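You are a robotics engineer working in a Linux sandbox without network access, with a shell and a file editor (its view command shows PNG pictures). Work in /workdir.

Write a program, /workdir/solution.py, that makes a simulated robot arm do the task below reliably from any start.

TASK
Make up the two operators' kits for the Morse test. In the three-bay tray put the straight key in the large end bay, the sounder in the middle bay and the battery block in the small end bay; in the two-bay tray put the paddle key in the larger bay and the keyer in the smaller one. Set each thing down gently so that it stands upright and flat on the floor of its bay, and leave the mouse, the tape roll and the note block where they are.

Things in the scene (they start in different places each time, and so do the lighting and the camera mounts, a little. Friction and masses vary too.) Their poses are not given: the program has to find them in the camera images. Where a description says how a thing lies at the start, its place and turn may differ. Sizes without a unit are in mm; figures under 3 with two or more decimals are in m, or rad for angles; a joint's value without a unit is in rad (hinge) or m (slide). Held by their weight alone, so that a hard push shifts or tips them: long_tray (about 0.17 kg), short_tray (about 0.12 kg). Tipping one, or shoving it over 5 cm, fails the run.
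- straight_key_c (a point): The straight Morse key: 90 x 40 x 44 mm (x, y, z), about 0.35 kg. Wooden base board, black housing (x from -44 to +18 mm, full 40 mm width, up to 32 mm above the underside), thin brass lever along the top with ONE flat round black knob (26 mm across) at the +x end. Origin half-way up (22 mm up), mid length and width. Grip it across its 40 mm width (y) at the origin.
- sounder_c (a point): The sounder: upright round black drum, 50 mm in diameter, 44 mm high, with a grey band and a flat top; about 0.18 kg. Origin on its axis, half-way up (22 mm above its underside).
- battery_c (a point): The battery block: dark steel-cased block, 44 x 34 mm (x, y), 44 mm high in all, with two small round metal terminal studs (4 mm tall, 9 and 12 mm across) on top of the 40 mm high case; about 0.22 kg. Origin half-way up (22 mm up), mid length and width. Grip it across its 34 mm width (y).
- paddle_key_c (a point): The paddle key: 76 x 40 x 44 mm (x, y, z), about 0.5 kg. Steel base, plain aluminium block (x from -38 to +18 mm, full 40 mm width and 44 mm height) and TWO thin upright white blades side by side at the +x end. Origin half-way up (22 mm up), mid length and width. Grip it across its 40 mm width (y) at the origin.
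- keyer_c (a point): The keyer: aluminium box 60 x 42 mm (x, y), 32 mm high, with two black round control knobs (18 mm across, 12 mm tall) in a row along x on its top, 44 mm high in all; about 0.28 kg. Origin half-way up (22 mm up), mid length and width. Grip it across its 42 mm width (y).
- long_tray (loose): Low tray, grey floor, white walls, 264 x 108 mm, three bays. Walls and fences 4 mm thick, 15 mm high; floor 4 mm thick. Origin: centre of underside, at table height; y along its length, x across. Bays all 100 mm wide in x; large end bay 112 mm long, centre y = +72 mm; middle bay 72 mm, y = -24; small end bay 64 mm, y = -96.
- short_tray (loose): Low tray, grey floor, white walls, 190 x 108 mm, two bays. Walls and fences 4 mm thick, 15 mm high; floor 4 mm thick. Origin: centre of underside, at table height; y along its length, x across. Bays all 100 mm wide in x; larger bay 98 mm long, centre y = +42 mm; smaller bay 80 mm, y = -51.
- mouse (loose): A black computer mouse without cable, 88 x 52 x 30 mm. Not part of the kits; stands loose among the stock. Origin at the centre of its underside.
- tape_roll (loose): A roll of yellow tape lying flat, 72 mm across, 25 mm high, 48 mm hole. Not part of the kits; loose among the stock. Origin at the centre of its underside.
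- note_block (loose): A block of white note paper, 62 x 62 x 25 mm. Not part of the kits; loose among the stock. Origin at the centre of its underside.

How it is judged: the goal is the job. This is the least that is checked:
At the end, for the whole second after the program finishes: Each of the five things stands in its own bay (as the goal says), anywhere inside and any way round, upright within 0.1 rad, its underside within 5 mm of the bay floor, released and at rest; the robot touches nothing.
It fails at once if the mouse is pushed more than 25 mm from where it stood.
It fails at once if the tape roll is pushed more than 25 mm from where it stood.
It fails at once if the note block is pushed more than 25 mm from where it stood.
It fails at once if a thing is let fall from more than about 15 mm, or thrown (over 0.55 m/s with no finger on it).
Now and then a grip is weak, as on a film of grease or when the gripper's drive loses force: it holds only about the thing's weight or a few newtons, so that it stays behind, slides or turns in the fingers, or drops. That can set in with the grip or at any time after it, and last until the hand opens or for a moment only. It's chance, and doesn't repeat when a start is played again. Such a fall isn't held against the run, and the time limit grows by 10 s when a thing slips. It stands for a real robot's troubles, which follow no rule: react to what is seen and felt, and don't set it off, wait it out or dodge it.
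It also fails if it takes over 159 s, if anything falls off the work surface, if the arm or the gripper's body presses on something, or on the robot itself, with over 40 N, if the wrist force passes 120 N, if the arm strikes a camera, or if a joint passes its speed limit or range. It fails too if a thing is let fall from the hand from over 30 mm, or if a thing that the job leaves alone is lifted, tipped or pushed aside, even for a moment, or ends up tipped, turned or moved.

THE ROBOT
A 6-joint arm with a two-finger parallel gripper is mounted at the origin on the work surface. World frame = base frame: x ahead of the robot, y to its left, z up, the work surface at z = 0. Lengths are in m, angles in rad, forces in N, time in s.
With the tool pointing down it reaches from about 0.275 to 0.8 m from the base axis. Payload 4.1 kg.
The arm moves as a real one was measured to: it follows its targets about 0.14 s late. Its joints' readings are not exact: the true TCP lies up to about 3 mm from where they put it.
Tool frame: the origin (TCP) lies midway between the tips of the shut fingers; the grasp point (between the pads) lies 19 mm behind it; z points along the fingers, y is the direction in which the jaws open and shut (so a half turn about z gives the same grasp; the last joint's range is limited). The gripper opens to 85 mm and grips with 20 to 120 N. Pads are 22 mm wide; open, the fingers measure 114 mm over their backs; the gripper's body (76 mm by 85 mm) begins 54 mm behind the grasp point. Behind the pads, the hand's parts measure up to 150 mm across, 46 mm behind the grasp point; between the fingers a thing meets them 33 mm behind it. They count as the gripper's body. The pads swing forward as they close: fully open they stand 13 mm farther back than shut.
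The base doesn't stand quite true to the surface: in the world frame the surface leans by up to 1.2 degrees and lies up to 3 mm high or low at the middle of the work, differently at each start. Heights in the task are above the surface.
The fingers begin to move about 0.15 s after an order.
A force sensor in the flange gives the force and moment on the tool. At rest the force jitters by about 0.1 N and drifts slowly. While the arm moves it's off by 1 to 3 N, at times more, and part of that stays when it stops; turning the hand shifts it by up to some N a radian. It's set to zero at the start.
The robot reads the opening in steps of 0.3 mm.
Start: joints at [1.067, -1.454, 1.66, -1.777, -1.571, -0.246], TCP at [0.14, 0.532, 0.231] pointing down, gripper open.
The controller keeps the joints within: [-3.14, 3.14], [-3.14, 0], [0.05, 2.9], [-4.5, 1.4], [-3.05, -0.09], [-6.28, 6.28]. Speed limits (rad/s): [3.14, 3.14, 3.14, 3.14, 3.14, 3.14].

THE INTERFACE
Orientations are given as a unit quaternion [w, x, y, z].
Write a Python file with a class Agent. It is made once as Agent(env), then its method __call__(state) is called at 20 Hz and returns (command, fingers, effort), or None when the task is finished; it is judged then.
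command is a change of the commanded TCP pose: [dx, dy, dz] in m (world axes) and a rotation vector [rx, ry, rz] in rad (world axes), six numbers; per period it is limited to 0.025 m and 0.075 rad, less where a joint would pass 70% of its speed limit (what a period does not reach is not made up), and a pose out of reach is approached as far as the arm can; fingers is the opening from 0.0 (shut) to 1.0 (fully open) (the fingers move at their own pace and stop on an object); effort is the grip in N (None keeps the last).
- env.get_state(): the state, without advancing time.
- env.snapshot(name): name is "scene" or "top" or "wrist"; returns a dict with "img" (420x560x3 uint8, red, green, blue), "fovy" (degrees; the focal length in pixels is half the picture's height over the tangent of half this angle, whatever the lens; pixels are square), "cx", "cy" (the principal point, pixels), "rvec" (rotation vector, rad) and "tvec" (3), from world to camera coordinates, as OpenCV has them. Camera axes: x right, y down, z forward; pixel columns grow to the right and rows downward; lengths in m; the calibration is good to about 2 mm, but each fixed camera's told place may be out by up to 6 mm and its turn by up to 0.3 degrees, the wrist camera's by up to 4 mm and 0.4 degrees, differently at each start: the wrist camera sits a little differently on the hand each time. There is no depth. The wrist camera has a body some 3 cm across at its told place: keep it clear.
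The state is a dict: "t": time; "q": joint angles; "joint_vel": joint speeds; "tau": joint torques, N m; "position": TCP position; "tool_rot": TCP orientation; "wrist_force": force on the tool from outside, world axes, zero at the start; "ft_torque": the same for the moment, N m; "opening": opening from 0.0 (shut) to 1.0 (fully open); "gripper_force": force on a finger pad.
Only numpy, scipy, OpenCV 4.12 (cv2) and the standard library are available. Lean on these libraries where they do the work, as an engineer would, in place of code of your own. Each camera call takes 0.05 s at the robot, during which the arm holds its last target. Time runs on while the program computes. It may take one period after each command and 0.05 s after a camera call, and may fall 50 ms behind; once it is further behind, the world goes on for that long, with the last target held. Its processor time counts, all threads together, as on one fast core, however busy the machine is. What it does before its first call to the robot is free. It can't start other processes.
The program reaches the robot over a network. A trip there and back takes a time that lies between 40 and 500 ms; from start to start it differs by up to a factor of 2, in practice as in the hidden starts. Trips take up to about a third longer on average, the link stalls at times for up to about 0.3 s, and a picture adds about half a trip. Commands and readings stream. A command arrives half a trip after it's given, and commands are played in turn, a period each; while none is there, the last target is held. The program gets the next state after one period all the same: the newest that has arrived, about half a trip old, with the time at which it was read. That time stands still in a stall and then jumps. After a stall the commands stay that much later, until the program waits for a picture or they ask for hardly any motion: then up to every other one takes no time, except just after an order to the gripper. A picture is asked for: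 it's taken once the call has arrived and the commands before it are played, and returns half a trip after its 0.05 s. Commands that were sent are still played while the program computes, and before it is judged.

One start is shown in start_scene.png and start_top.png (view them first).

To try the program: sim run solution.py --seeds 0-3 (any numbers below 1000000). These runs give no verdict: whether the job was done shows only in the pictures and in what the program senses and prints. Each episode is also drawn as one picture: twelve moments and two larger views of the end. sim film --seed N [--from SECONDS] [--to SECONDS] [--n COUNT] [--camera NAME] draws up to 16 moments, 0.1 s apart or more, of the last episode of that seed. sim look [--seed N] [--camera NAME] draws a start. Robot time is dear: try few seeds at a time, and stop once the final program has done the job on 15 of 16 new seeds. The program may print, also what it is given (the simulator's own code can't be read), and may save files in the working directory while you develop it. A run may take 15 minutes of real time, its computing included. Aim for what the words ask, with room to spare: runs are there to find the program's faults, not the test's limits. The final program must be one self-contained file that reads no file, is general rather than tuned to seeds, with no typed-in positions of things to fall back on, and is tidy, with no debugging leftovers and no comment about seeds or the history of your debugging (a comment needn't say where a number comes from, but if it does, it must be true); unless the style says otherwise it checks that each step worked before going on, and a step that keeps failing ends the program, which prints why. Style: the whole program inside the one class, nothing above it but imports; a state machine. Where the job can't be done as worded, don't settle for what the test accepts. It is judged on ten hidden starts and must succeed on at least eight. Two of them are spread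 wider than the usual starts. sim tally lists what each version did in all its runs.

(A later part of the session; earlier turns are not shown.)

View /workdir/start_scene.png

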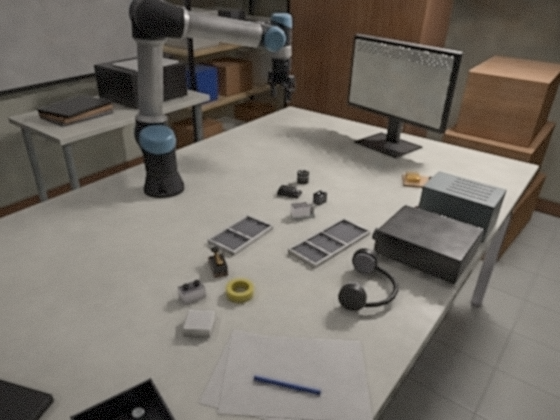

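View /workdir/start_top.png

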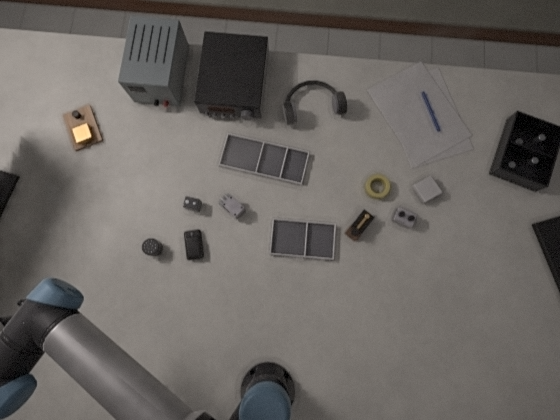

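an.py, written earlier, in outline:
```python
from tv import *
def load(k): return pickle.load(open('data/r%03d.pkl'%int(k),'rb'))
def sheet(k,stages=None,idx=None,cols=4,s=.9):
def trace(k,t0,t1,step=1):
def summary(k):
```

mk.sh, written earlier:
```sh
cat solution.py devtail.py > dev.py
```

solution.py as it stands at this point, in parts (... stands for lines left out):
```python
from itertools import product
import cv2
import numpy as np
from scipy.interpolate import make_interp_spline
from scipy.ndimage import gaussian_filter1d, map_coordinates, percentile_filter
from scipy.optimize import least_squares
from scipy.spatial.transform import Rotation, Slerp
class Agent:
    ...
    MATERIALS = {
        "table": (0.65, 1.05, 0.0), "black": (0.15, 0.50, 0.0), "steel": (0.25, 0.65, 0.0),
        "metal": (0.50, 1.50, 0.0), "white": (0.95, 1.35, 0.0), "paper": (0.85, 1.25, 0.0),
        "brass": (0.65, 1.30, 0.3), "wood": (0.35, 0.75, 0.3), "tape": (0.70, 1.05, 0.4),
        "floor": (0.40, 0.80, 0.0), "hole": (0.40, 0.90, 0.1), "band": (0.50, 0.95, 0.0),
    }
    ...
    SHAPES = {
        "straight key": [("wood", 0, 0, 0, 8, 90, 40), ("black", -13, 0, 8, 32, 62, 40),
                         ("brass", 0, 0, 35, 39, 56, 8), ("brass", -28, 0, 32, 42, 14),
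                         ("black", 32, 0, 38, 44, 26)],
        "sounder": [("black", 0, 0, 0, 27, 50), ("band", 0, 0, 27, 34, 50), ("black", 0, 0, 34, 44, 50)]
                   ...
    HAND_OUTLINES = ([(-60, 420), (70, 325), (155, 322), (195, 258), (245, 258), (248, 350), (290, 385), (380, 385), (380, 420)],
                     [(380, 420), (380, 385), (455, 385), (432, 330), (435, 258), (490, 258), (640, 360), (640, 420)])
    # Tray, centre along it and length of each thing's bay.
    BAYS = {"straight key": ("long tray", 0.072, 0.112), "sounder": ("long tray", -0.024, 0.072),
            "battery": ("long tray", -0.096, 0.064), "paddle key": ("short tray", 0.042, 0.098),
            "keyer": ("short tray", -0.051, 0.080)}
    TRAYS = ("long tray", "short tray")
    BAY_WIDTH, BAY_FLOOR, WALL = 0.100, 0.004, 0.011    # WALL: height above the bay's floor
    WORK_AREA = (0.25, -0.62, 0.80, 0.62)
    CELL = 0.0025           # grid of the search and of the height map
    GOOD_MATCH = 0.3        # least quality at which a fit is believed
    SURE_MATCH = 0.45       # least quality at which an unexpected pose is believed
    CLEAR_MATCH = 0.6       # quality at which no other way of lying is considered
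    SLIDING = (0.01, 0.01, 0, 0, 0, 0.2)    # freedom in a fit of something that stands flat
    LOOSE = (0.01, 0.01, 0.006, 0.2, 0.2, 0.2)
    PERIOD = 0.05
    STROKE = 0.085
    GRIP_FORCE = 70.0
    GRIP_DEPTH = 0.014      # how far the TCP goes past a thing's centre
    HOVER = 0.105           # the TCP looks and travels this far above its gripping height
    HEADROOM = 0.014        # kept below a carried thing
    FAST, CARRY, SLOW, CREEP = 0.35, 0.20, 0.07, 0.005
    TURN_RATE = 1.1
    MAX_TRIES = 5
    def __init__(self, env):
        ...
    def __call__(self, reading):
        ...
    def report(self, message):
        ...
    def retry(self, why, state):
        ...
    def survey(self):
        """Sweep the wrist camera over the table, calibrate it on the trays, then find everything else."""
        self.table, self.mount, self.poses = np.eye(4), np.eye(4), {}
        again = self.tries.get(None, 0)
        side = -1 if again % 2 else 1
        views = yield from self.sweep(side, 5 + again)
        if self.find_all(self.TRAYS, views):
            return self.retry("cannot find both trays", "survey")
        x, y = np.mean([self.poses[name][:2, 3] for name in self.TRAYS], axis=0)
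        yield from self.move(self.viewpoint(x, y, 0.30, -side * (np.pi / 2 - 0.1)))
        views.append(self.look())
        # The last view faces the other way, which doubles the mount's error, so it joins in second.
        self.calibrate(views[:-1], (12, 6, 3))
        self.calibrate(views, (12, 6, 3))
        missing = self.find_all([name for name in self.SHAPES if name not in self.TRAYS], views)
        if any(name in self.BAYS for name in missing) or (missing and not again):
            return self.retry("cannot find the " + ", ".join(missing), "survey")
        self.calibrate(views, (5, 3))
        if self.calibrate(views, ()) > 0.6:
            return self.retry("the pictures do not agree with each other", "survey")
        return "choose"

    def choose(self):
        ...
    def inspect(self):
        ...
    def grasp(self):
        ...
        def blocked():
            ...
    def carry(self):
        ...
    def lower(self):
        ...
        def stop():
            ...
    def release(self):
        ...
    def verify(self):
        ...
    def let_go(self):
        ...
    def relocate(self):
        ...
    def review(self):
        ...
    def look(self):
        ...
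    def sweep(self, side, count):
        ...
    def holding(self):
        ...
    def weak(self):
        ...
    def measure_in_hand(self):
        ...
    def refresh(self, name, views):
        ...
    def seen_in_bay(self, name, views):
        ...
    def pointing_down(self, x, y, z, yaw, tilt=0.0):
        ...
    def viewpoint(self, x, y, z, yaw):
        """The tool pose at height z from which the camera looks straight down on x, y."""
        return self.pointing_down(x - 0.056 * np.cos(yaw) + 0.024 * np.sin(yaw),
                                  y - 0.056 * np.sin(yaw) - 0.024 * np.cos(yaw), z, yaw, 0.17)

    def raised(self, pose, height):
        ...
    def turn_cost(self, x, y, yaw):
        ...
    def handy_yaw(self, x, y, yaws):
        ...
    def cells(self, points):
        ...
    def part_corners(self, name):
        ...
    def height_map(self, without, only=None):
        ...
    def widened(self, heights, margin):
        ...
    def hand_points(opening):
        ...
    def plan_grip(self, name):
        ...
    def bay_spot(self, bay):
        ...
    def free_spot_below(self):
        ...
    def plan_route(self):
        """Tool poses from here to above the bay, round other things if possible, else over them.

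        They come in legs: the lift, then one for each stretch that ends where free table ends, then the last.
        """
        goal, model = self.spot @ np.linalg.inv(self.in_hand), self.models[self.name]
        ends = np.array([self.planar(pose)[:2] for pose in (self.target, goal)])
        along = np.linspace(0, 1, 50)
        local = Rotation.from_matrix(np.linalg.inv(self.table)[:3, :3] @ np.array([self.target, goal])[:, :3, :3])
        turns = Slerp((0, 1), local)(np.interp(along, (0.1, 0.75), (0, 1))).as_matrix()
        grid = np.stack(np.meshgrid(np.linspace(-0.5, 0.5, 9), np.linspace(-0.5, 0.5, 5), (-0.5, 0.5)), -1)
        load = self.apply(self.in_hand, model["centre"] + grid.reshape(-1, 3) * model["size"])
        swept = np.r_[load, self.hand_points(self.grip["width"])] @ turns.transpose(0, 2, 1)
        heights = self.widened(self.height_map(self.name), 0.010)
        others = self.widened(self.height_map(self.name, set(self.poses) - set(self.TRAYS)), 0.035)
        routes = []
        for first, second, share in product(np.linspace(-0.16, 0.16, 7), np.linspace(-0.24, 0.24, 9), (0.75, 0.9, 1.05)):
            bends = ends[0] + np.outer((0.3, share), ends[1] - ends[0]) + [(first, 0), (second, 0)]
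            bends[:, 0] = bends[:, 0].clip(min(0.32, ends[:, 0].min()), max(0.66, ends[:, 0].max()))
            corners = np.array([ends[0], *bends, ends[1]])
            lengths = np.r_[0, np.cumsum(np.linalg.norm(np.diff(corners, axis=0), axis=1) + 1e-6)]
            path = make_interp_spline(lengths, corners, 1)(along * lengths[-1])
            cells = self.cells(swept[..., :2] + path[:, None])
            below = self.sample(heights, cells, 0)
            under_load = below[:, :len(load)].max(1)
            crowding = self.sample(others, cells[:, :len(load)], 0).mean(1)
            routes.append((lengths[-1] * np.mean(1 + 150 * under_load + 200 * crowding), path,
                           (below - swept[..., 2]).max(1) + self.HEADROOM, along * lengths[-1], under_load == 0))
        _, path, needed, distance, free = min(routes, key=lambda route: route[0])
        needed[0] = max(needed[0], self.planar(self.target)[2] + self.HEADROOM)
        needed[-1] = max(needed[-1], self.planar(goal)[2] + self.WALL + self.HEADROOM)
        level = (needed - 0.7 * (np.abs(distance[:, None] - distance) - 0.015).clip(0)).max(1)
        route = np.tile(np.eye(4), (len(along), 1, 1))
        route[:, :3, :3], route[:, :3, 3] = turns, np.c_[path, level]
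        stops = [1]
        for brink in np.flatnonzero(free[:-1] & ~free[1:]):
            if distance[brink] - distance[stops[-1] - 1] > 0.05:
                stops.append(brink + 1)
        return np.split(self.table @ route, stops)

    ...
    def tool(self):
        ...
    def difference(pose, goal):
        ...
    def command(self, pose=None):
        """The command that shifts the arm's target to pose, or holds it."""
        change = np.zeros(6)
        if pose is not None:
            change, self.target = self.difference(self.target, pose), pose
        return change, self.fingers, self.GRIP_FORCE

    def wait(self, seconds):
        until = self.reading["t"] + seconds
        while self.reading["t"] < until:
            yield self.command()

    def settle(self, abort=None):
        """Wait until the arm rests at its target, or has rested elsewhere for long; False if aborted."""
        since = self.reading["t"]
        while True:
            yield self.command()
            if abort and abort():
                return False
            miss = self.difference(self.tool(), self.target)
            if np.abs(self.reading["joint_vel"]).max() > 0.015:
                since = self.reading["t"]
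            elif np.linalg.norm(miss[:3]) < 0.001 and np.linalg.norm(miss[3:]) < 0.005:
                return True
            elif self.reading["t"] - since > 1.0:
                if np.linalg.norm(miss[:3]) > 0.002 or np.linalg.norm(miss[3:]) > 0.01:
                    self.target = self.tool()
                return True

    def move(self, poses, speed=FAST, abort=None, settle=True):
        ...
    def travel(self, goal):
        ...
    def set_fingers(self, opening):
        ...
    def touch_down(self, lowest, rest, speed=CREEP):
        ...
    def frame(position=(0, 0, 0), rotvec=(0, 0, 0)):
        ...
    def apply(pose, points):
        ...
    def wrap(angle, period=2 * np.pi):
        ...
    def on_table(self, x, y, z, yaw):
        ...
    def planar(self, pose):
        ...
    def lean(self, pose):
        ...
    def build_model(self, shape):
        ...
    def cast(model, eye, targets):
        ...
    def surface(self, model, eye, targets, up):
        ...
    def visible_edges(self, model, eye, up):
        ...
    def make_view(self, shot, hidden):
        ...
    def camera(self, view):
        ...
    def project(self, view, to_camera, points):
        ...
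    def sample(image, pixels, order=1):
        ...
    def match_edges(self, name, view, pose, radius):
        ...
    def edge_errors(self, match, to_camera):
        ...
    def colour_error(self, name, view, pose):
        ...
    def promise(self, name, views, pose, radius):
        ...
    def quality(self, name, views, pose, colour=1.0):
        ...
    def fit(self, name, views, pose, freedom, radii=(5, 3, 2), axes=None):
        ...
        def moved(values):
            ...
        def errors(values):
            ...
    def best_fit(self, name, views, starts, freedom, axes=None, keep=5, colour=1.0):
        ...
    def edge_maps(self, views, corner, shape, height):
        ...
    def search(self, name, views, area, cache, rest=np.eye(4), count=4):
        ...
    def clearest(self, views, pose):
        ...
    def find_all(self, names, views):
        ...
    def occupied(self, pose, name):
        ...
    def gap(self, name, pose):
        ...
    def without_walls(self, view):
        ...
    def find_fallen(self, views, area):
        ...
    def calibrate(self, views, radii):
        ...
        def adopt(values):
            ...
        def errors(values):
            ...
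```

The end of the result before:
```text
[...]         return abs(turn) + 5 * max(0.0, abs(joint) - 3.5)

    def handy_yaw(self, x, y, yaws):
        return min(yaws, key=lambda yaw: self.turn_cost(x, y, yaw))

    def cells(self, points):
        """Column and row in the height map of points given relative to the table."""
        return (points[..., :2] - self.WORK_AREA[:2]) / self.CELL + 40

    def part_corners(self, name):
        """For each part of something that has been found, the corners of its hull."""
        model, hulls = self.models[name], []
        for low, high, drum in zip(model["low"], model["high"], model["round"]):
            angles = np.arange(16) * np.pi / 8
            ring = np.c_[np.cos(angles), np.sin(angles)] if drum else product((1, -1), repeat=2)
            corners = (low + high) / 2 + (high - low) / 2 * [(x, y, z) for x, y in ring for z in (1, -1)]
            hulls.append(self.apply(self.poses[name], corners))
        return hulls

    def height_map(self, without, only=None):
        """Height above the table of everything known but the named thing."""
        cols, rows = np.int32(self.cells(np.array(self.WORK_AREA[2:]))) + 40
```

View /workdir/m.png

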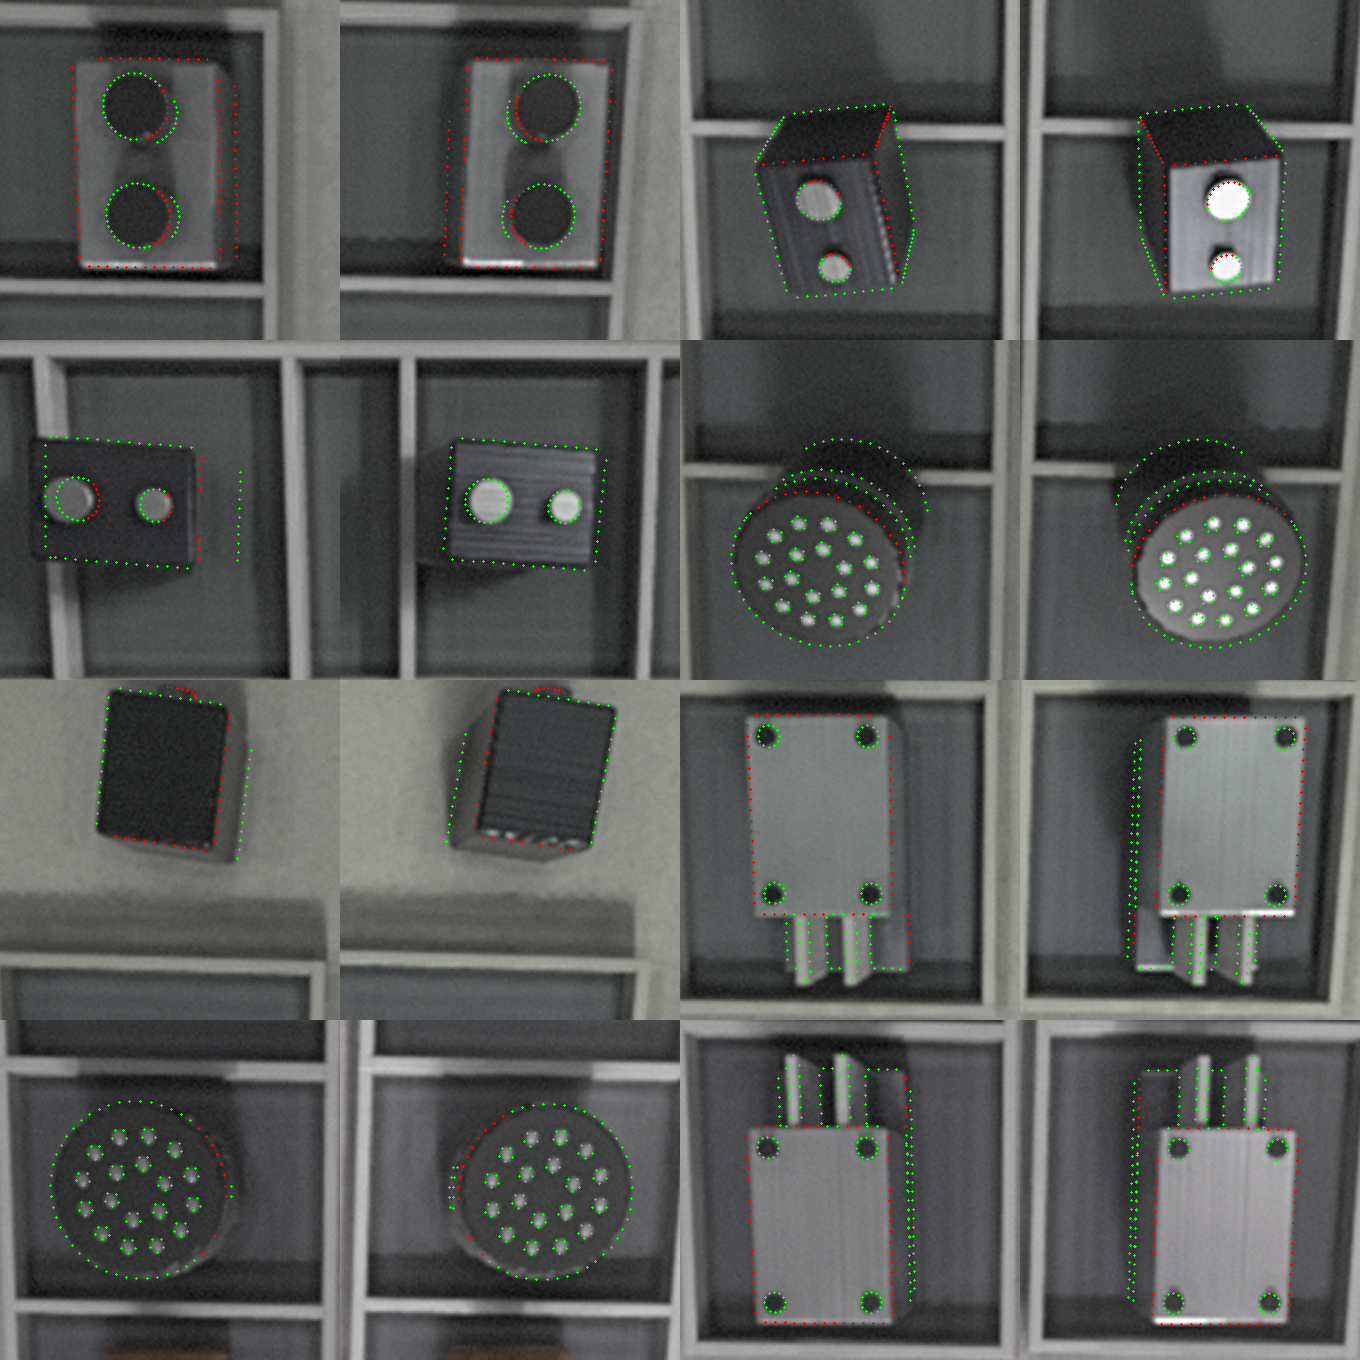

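```bash
cd /workdir; python3 - <<'E'
s=open('solution.py').read()
def rep(a,b,n=1):
    global s
    assert s.count(a)==n,(a,s.count(a)); s=s.replace(a,b)
def between(a,b,new):
    global s
    i=s.index(a); j=s.index(b,i); s=s[:i]+new+s[j:]
assert 'self.wait(' not in s
between('    def wait(self','    def settle(','')
rep('WORK_AREA = (0.25,','WORK_AREA = (0.20,')
rep('from which the camera looks straight down on x, y.','that puts the camera above x, y, looking nearly straight down.')
rep('''        self.calibrate(views, (5, 3))
''','''        if missing:
            self.report(f"cannot find the {', '.join(missing)}: things will be carried high enough to clear it")
        self.calibrate(views, (5, 3))
''')
rep('''        others = self.widened(''','''        for unseen in self.SHAPES.keys() - self.poses.keys():
            heights = heights.clip(self.models[unseen]["size"][2])
        others = self.widened(''')
open('solution.py','w').write(s)
E
sh mk.sh; cat dev.py inj.py > drop.py; sim run dev.py --seeds 9-12;  sim run drop.py --seeds 13; python3 -c "
from an import *
for k in range(11,16): brief(k)"
```

```text
seed 9: ran (116.42 s, 8.8 s of it while the program computed)
  peaks (forces smoothed over 0.04 s; joint_speed as a share of its limit): {'wrist_N': 20.07, 'joint_speed': 0.51}
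  printed:
    data/r012.pkl
     32.3 s: battery: stands in its bay
     47.9 s: straight key: stands in its bay
     63.6 s: keyer: stands in its bay
     80.7 s: paddle key: stands in its bay
     86.2 s: sounder: the grip gave way, putting it down to grip afresh
     89.5 s: sounder: too little force felt at the surface, the picture will have to tell
    110.6 s: sounder: stands in its bay
    114.8 s: both kits are complete
seed 10: ran (97.41 s, 7.57 s of it while the program computed)
  peaks (forces smoothed over 0.04 s; joint_speed as a share of its limit): {'wrist_N': 12.47, 'joint_speed': 0.54}
  printed:
    data/r013.pkl
     29.5 s: paddle key: stands in its bay
     45.1 s: straight key: stands in its bay
     58.3 s: battery: stands in its bay
     75.6 s: sounder: stands in its bay
     91.7 s: keyer: stands in its bay
     95.8 s: both kits are complete
seed 11: ran (117.08 s, 10.56 s of it while the program computed)
  peaks (forces smoothed over 0.04 s; joint_speed as a share of its limit): {'wrist_N': 14.26, 'joint_speed': 0.51}
  printed:
    data/r014.pkl
     12.9 s: cannot find the mouse
     46.7 s: straight key: stands in its bay
     61.6 s: sounder: stands in its bay
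     76.5 s: battery: stands in its bay
     93.5 s: paddle key: stands in its bay
    111.7 s: keyer: stands in its bay
    115.5 s: both kits are complete
seed 12: ran (99.76 s, 6.85 s of it while the program computed)
  peaks (forces smoothed over 0.04 s; joint_speed as a share of its limit): {'wrist_N': 10.64, 'joint_speed': 0.51}
  printed:
    data/r011.pkl
     27.9 s: keyer: stands in its bay
     44.3 s: straight key: stands in its bay
     59.7 s: sounder: stands in its bay
     76.5 s: paddle key: stands in its bay
     94.1 s: battery: stands in its bay
     98.1 s: both kits are complete
seed 9 drawn, picture: /workdir/pics/film_21_9.png
seed 10 drawn, picture: /workdir/pics/film_21_10.png
seed 11 drawn, picture: /workdir/pics/film_21_11.png
seed 12 drawn, picture: /workdir/pics/film_21_12.png
4 run
seed 13: ran (168.82 s, 17.27 s of it while the program computed)
  peaks (forces smoothed over 0.04 s; joint_speed as a share of its limit): {'wrist_N': 46.24, 'joint_speed': 0.54}
  printed:
    data/r015.pkl
      inject drop battery 24.0
     25.0 s: battery: the grip gave way over its bay
     29.1 s: battery: stands in its bay
      inject drop straight key 39.4
     40.3 s: straight key: slipped from the fingers
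     46.2 s: straight key: found again, 0 degrees from upright
     55.1 s: straight key: the grip gave way over its bay
     59.9 s: straight key: stands in its bay
      inject drop paddle key 69.9
     70.7 s: paddle key: slipped from the fingers
     74.3 s: paddle key: found again, 17 degrees from upright
     83.0 s: paddle key: the grip gave way, with no room to put it down
     87.2 s: paddle key: touched too soon
     92.2 s: paddle key: found again, 3 degrees from upright
    102.7 s: paddle key: stands in its bay
    119.0 s: sounder: stands in its bay
    125.3 s: keyer: the grip gave way, putting it down to grip afresh
    133.5 s: keyer: the grip gave way, putting it down to grip afresh
    141.9 s: keyer: the grip gave way, putting it down to grip afresh
    150.1 s: keyer: the grip gave way, putting it down to grip afresh
    158.9 s: keyer: the grip gave way, putting it down to grip afresh
    167.2 s: giving up, keyer: the grip gave way, putting it down to grip afresh
seed 13 drawn, picture: /workdir/pics/film_22_13.png
1 run
run 11 table [ -8.8  -8.4 -18.2] mount [  3.    0.3  -0.3   0.6 -10.7  24.4] q6 -2.6..3.3
   survey lo0.84 sh0.95 st0.65 so0.65 ba0.71 pa0.65 ke0.78 mo0.58 ta0.73 no0.93
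   inspect ke0.66 st0.68 so0.67 pa0.76 ba0.62
   carry ke0.48 ke0.50 st0.56 st0.53 st0.63 so0.74 so0.76 so0.74 pa0.78 pa0.75 pa0.77 ba0.49 ba0.61 ba0.59 ba0.52
   verify ke0.72 st0.46 so0.62 pa0.65 ba0.30
   review st0.49 so0.73 ba0.45 pa0.80 ke0.79
   contact ['ke z12.2 F11', 'st z10.9 F7', 'so z12.1 F7', 'pa z12.1 F9', 'ba z11.0 F5']
run 12 table [ 5.5 -5.2 13.2] mount [ 2.4  1.1  1.7  4.  -2.4 23.9] q6 -2.6..3.3
   survey lo0.82 sh0.82 st0.70 so0.85 ba0.88 pa0.69 ke0.65 mo0.39 ta0.65 no0.82
   inspect ba0.85 st0.68 ke0.58 pa0.73 so0.61
   carry ba0.79 ba0.80 ba0.80 ba0.74 st0.58 st0.58 st0.56 ke0.40 ke0.39 ke0.43 pa0.70 pa0.59 pa0.58 so0.71 so0.70 so0.69 so0.73 so0.73 so0.71
   verify ba0.76 st0.48 ke0.62 pa0.62 so0.65 so0.62
   review st0.54 so0.75 ba0.70 pa0.78 ke0.72
   contact ['ba z12.7 F6', 'st z11.5 F4', 'ke z13.3 F21', 'pa z12.0 F12', 'so z0.3 F1', 'so z13.7 F5']
   weak (86.2, 10) (89.5, 4) 52
run 13 table [ 6.3  8.7 15.3] mount [-0.2  2.7  3.2  0.5 -8.9 21.3] q6 -2.6..2.6
   survey lo0.83 sh0.85 st0.65 so0.67 ba0.85 pa0.81 ke0.70 mo0.65 ta0.76 no0.76
   inspect pa0.73 st0.70 ba0.86 so0.58 ke0.66
   carry pa0.53 pa0.65 pa0.65 st0.65 st0.79 st0.61 ba0.81 ba0.86 ba0.79 so0.57 so0.59 so0.58 so0.61 ke0.58 ke0.55 ke0.57
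   verify pa0.78 st0.55 ba0.69 so0.58 ke0.57
   review st0.51 so0.78 ba0.83 pa0.78 ke0.77
   contact ['pa z12.9 F13', 'st z13.1 F11', 'ba z12.3 F11', 'so z12.6 F14', 'ke z13.2 F8']
run 14 table [-5.1 -2.4 -5.8] mount [ 4.3  0.5  6.1 -6.  -4.6 24.9] q6 -3.3..2.3
   survey lo0.86 sh0.87 st0.70 so0.92 ba0.89 pa0.75 ke0.60 mo0.64 ta0.71 no0.88
   inspect st0.68 so0.78 ba0.87 pa0.68 ke0.67
   carry st0.60 st0.59 so0.81 so0.83 so0.82 ba0.84 ba0.82 ba0.71 pa0.58 pa0.66 pa0.76 pa0.63 ke0.44 ke0.53 ke0.49 ke0.52
   verify st0.50 so0.77 ba0.85 pa0.71 ke0.63
   review st0.51 so0.47 ba0.82 pa0.77 ke0.76
   contact ['st z11.2 F13', 'so z13.7 F14', 'ba z14.5 F16', 'pa z11.1 F6', 'ke z14.8 F8']
run 15 table [-1.8 12.6 -1.4] mount [ 2.6  0.5  1.5  2.3 -0.7 26.4] q6 -2.6..2.5
   survey lo0.85 sh0.82 st0.70 so0.86 ba0.88 pa0.71 ke0.73 mo0.64 ta0.64 no0.87
   inspect ba0.86 st0.67 pa0.71 so0.71 ke0.70
   carry ba0.83 ba0.83 ba0.75 st0.55 st0.58 st0.57 st0.61 pa0.69 pa0.64 pa0.77 pa0.75 pa0.68 pa0.57 pa0.58 so0.70 so0.71 so0.74 ke0.62 ke0.62 ke0.61 ke0.62 ke0.60 ke0.61
   verify ba0.80 st0.55 pa0.67 so0.72 ke0.70 ke0.67 ke0.70 ke0.71 ke0.68
   review 
   contact ['ba z34.6 F7', 'st z23.9 F4', 'pa z24.5 F13', 'so z14.9 F9', 'ke z9.1 F46', 'ke z9.1 F48', 'ke z9.1 F49', 'ke z9.3 F47', 'ke z9.6 F42']
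   weak (24.4, 0) (70.7, 0) 29
```

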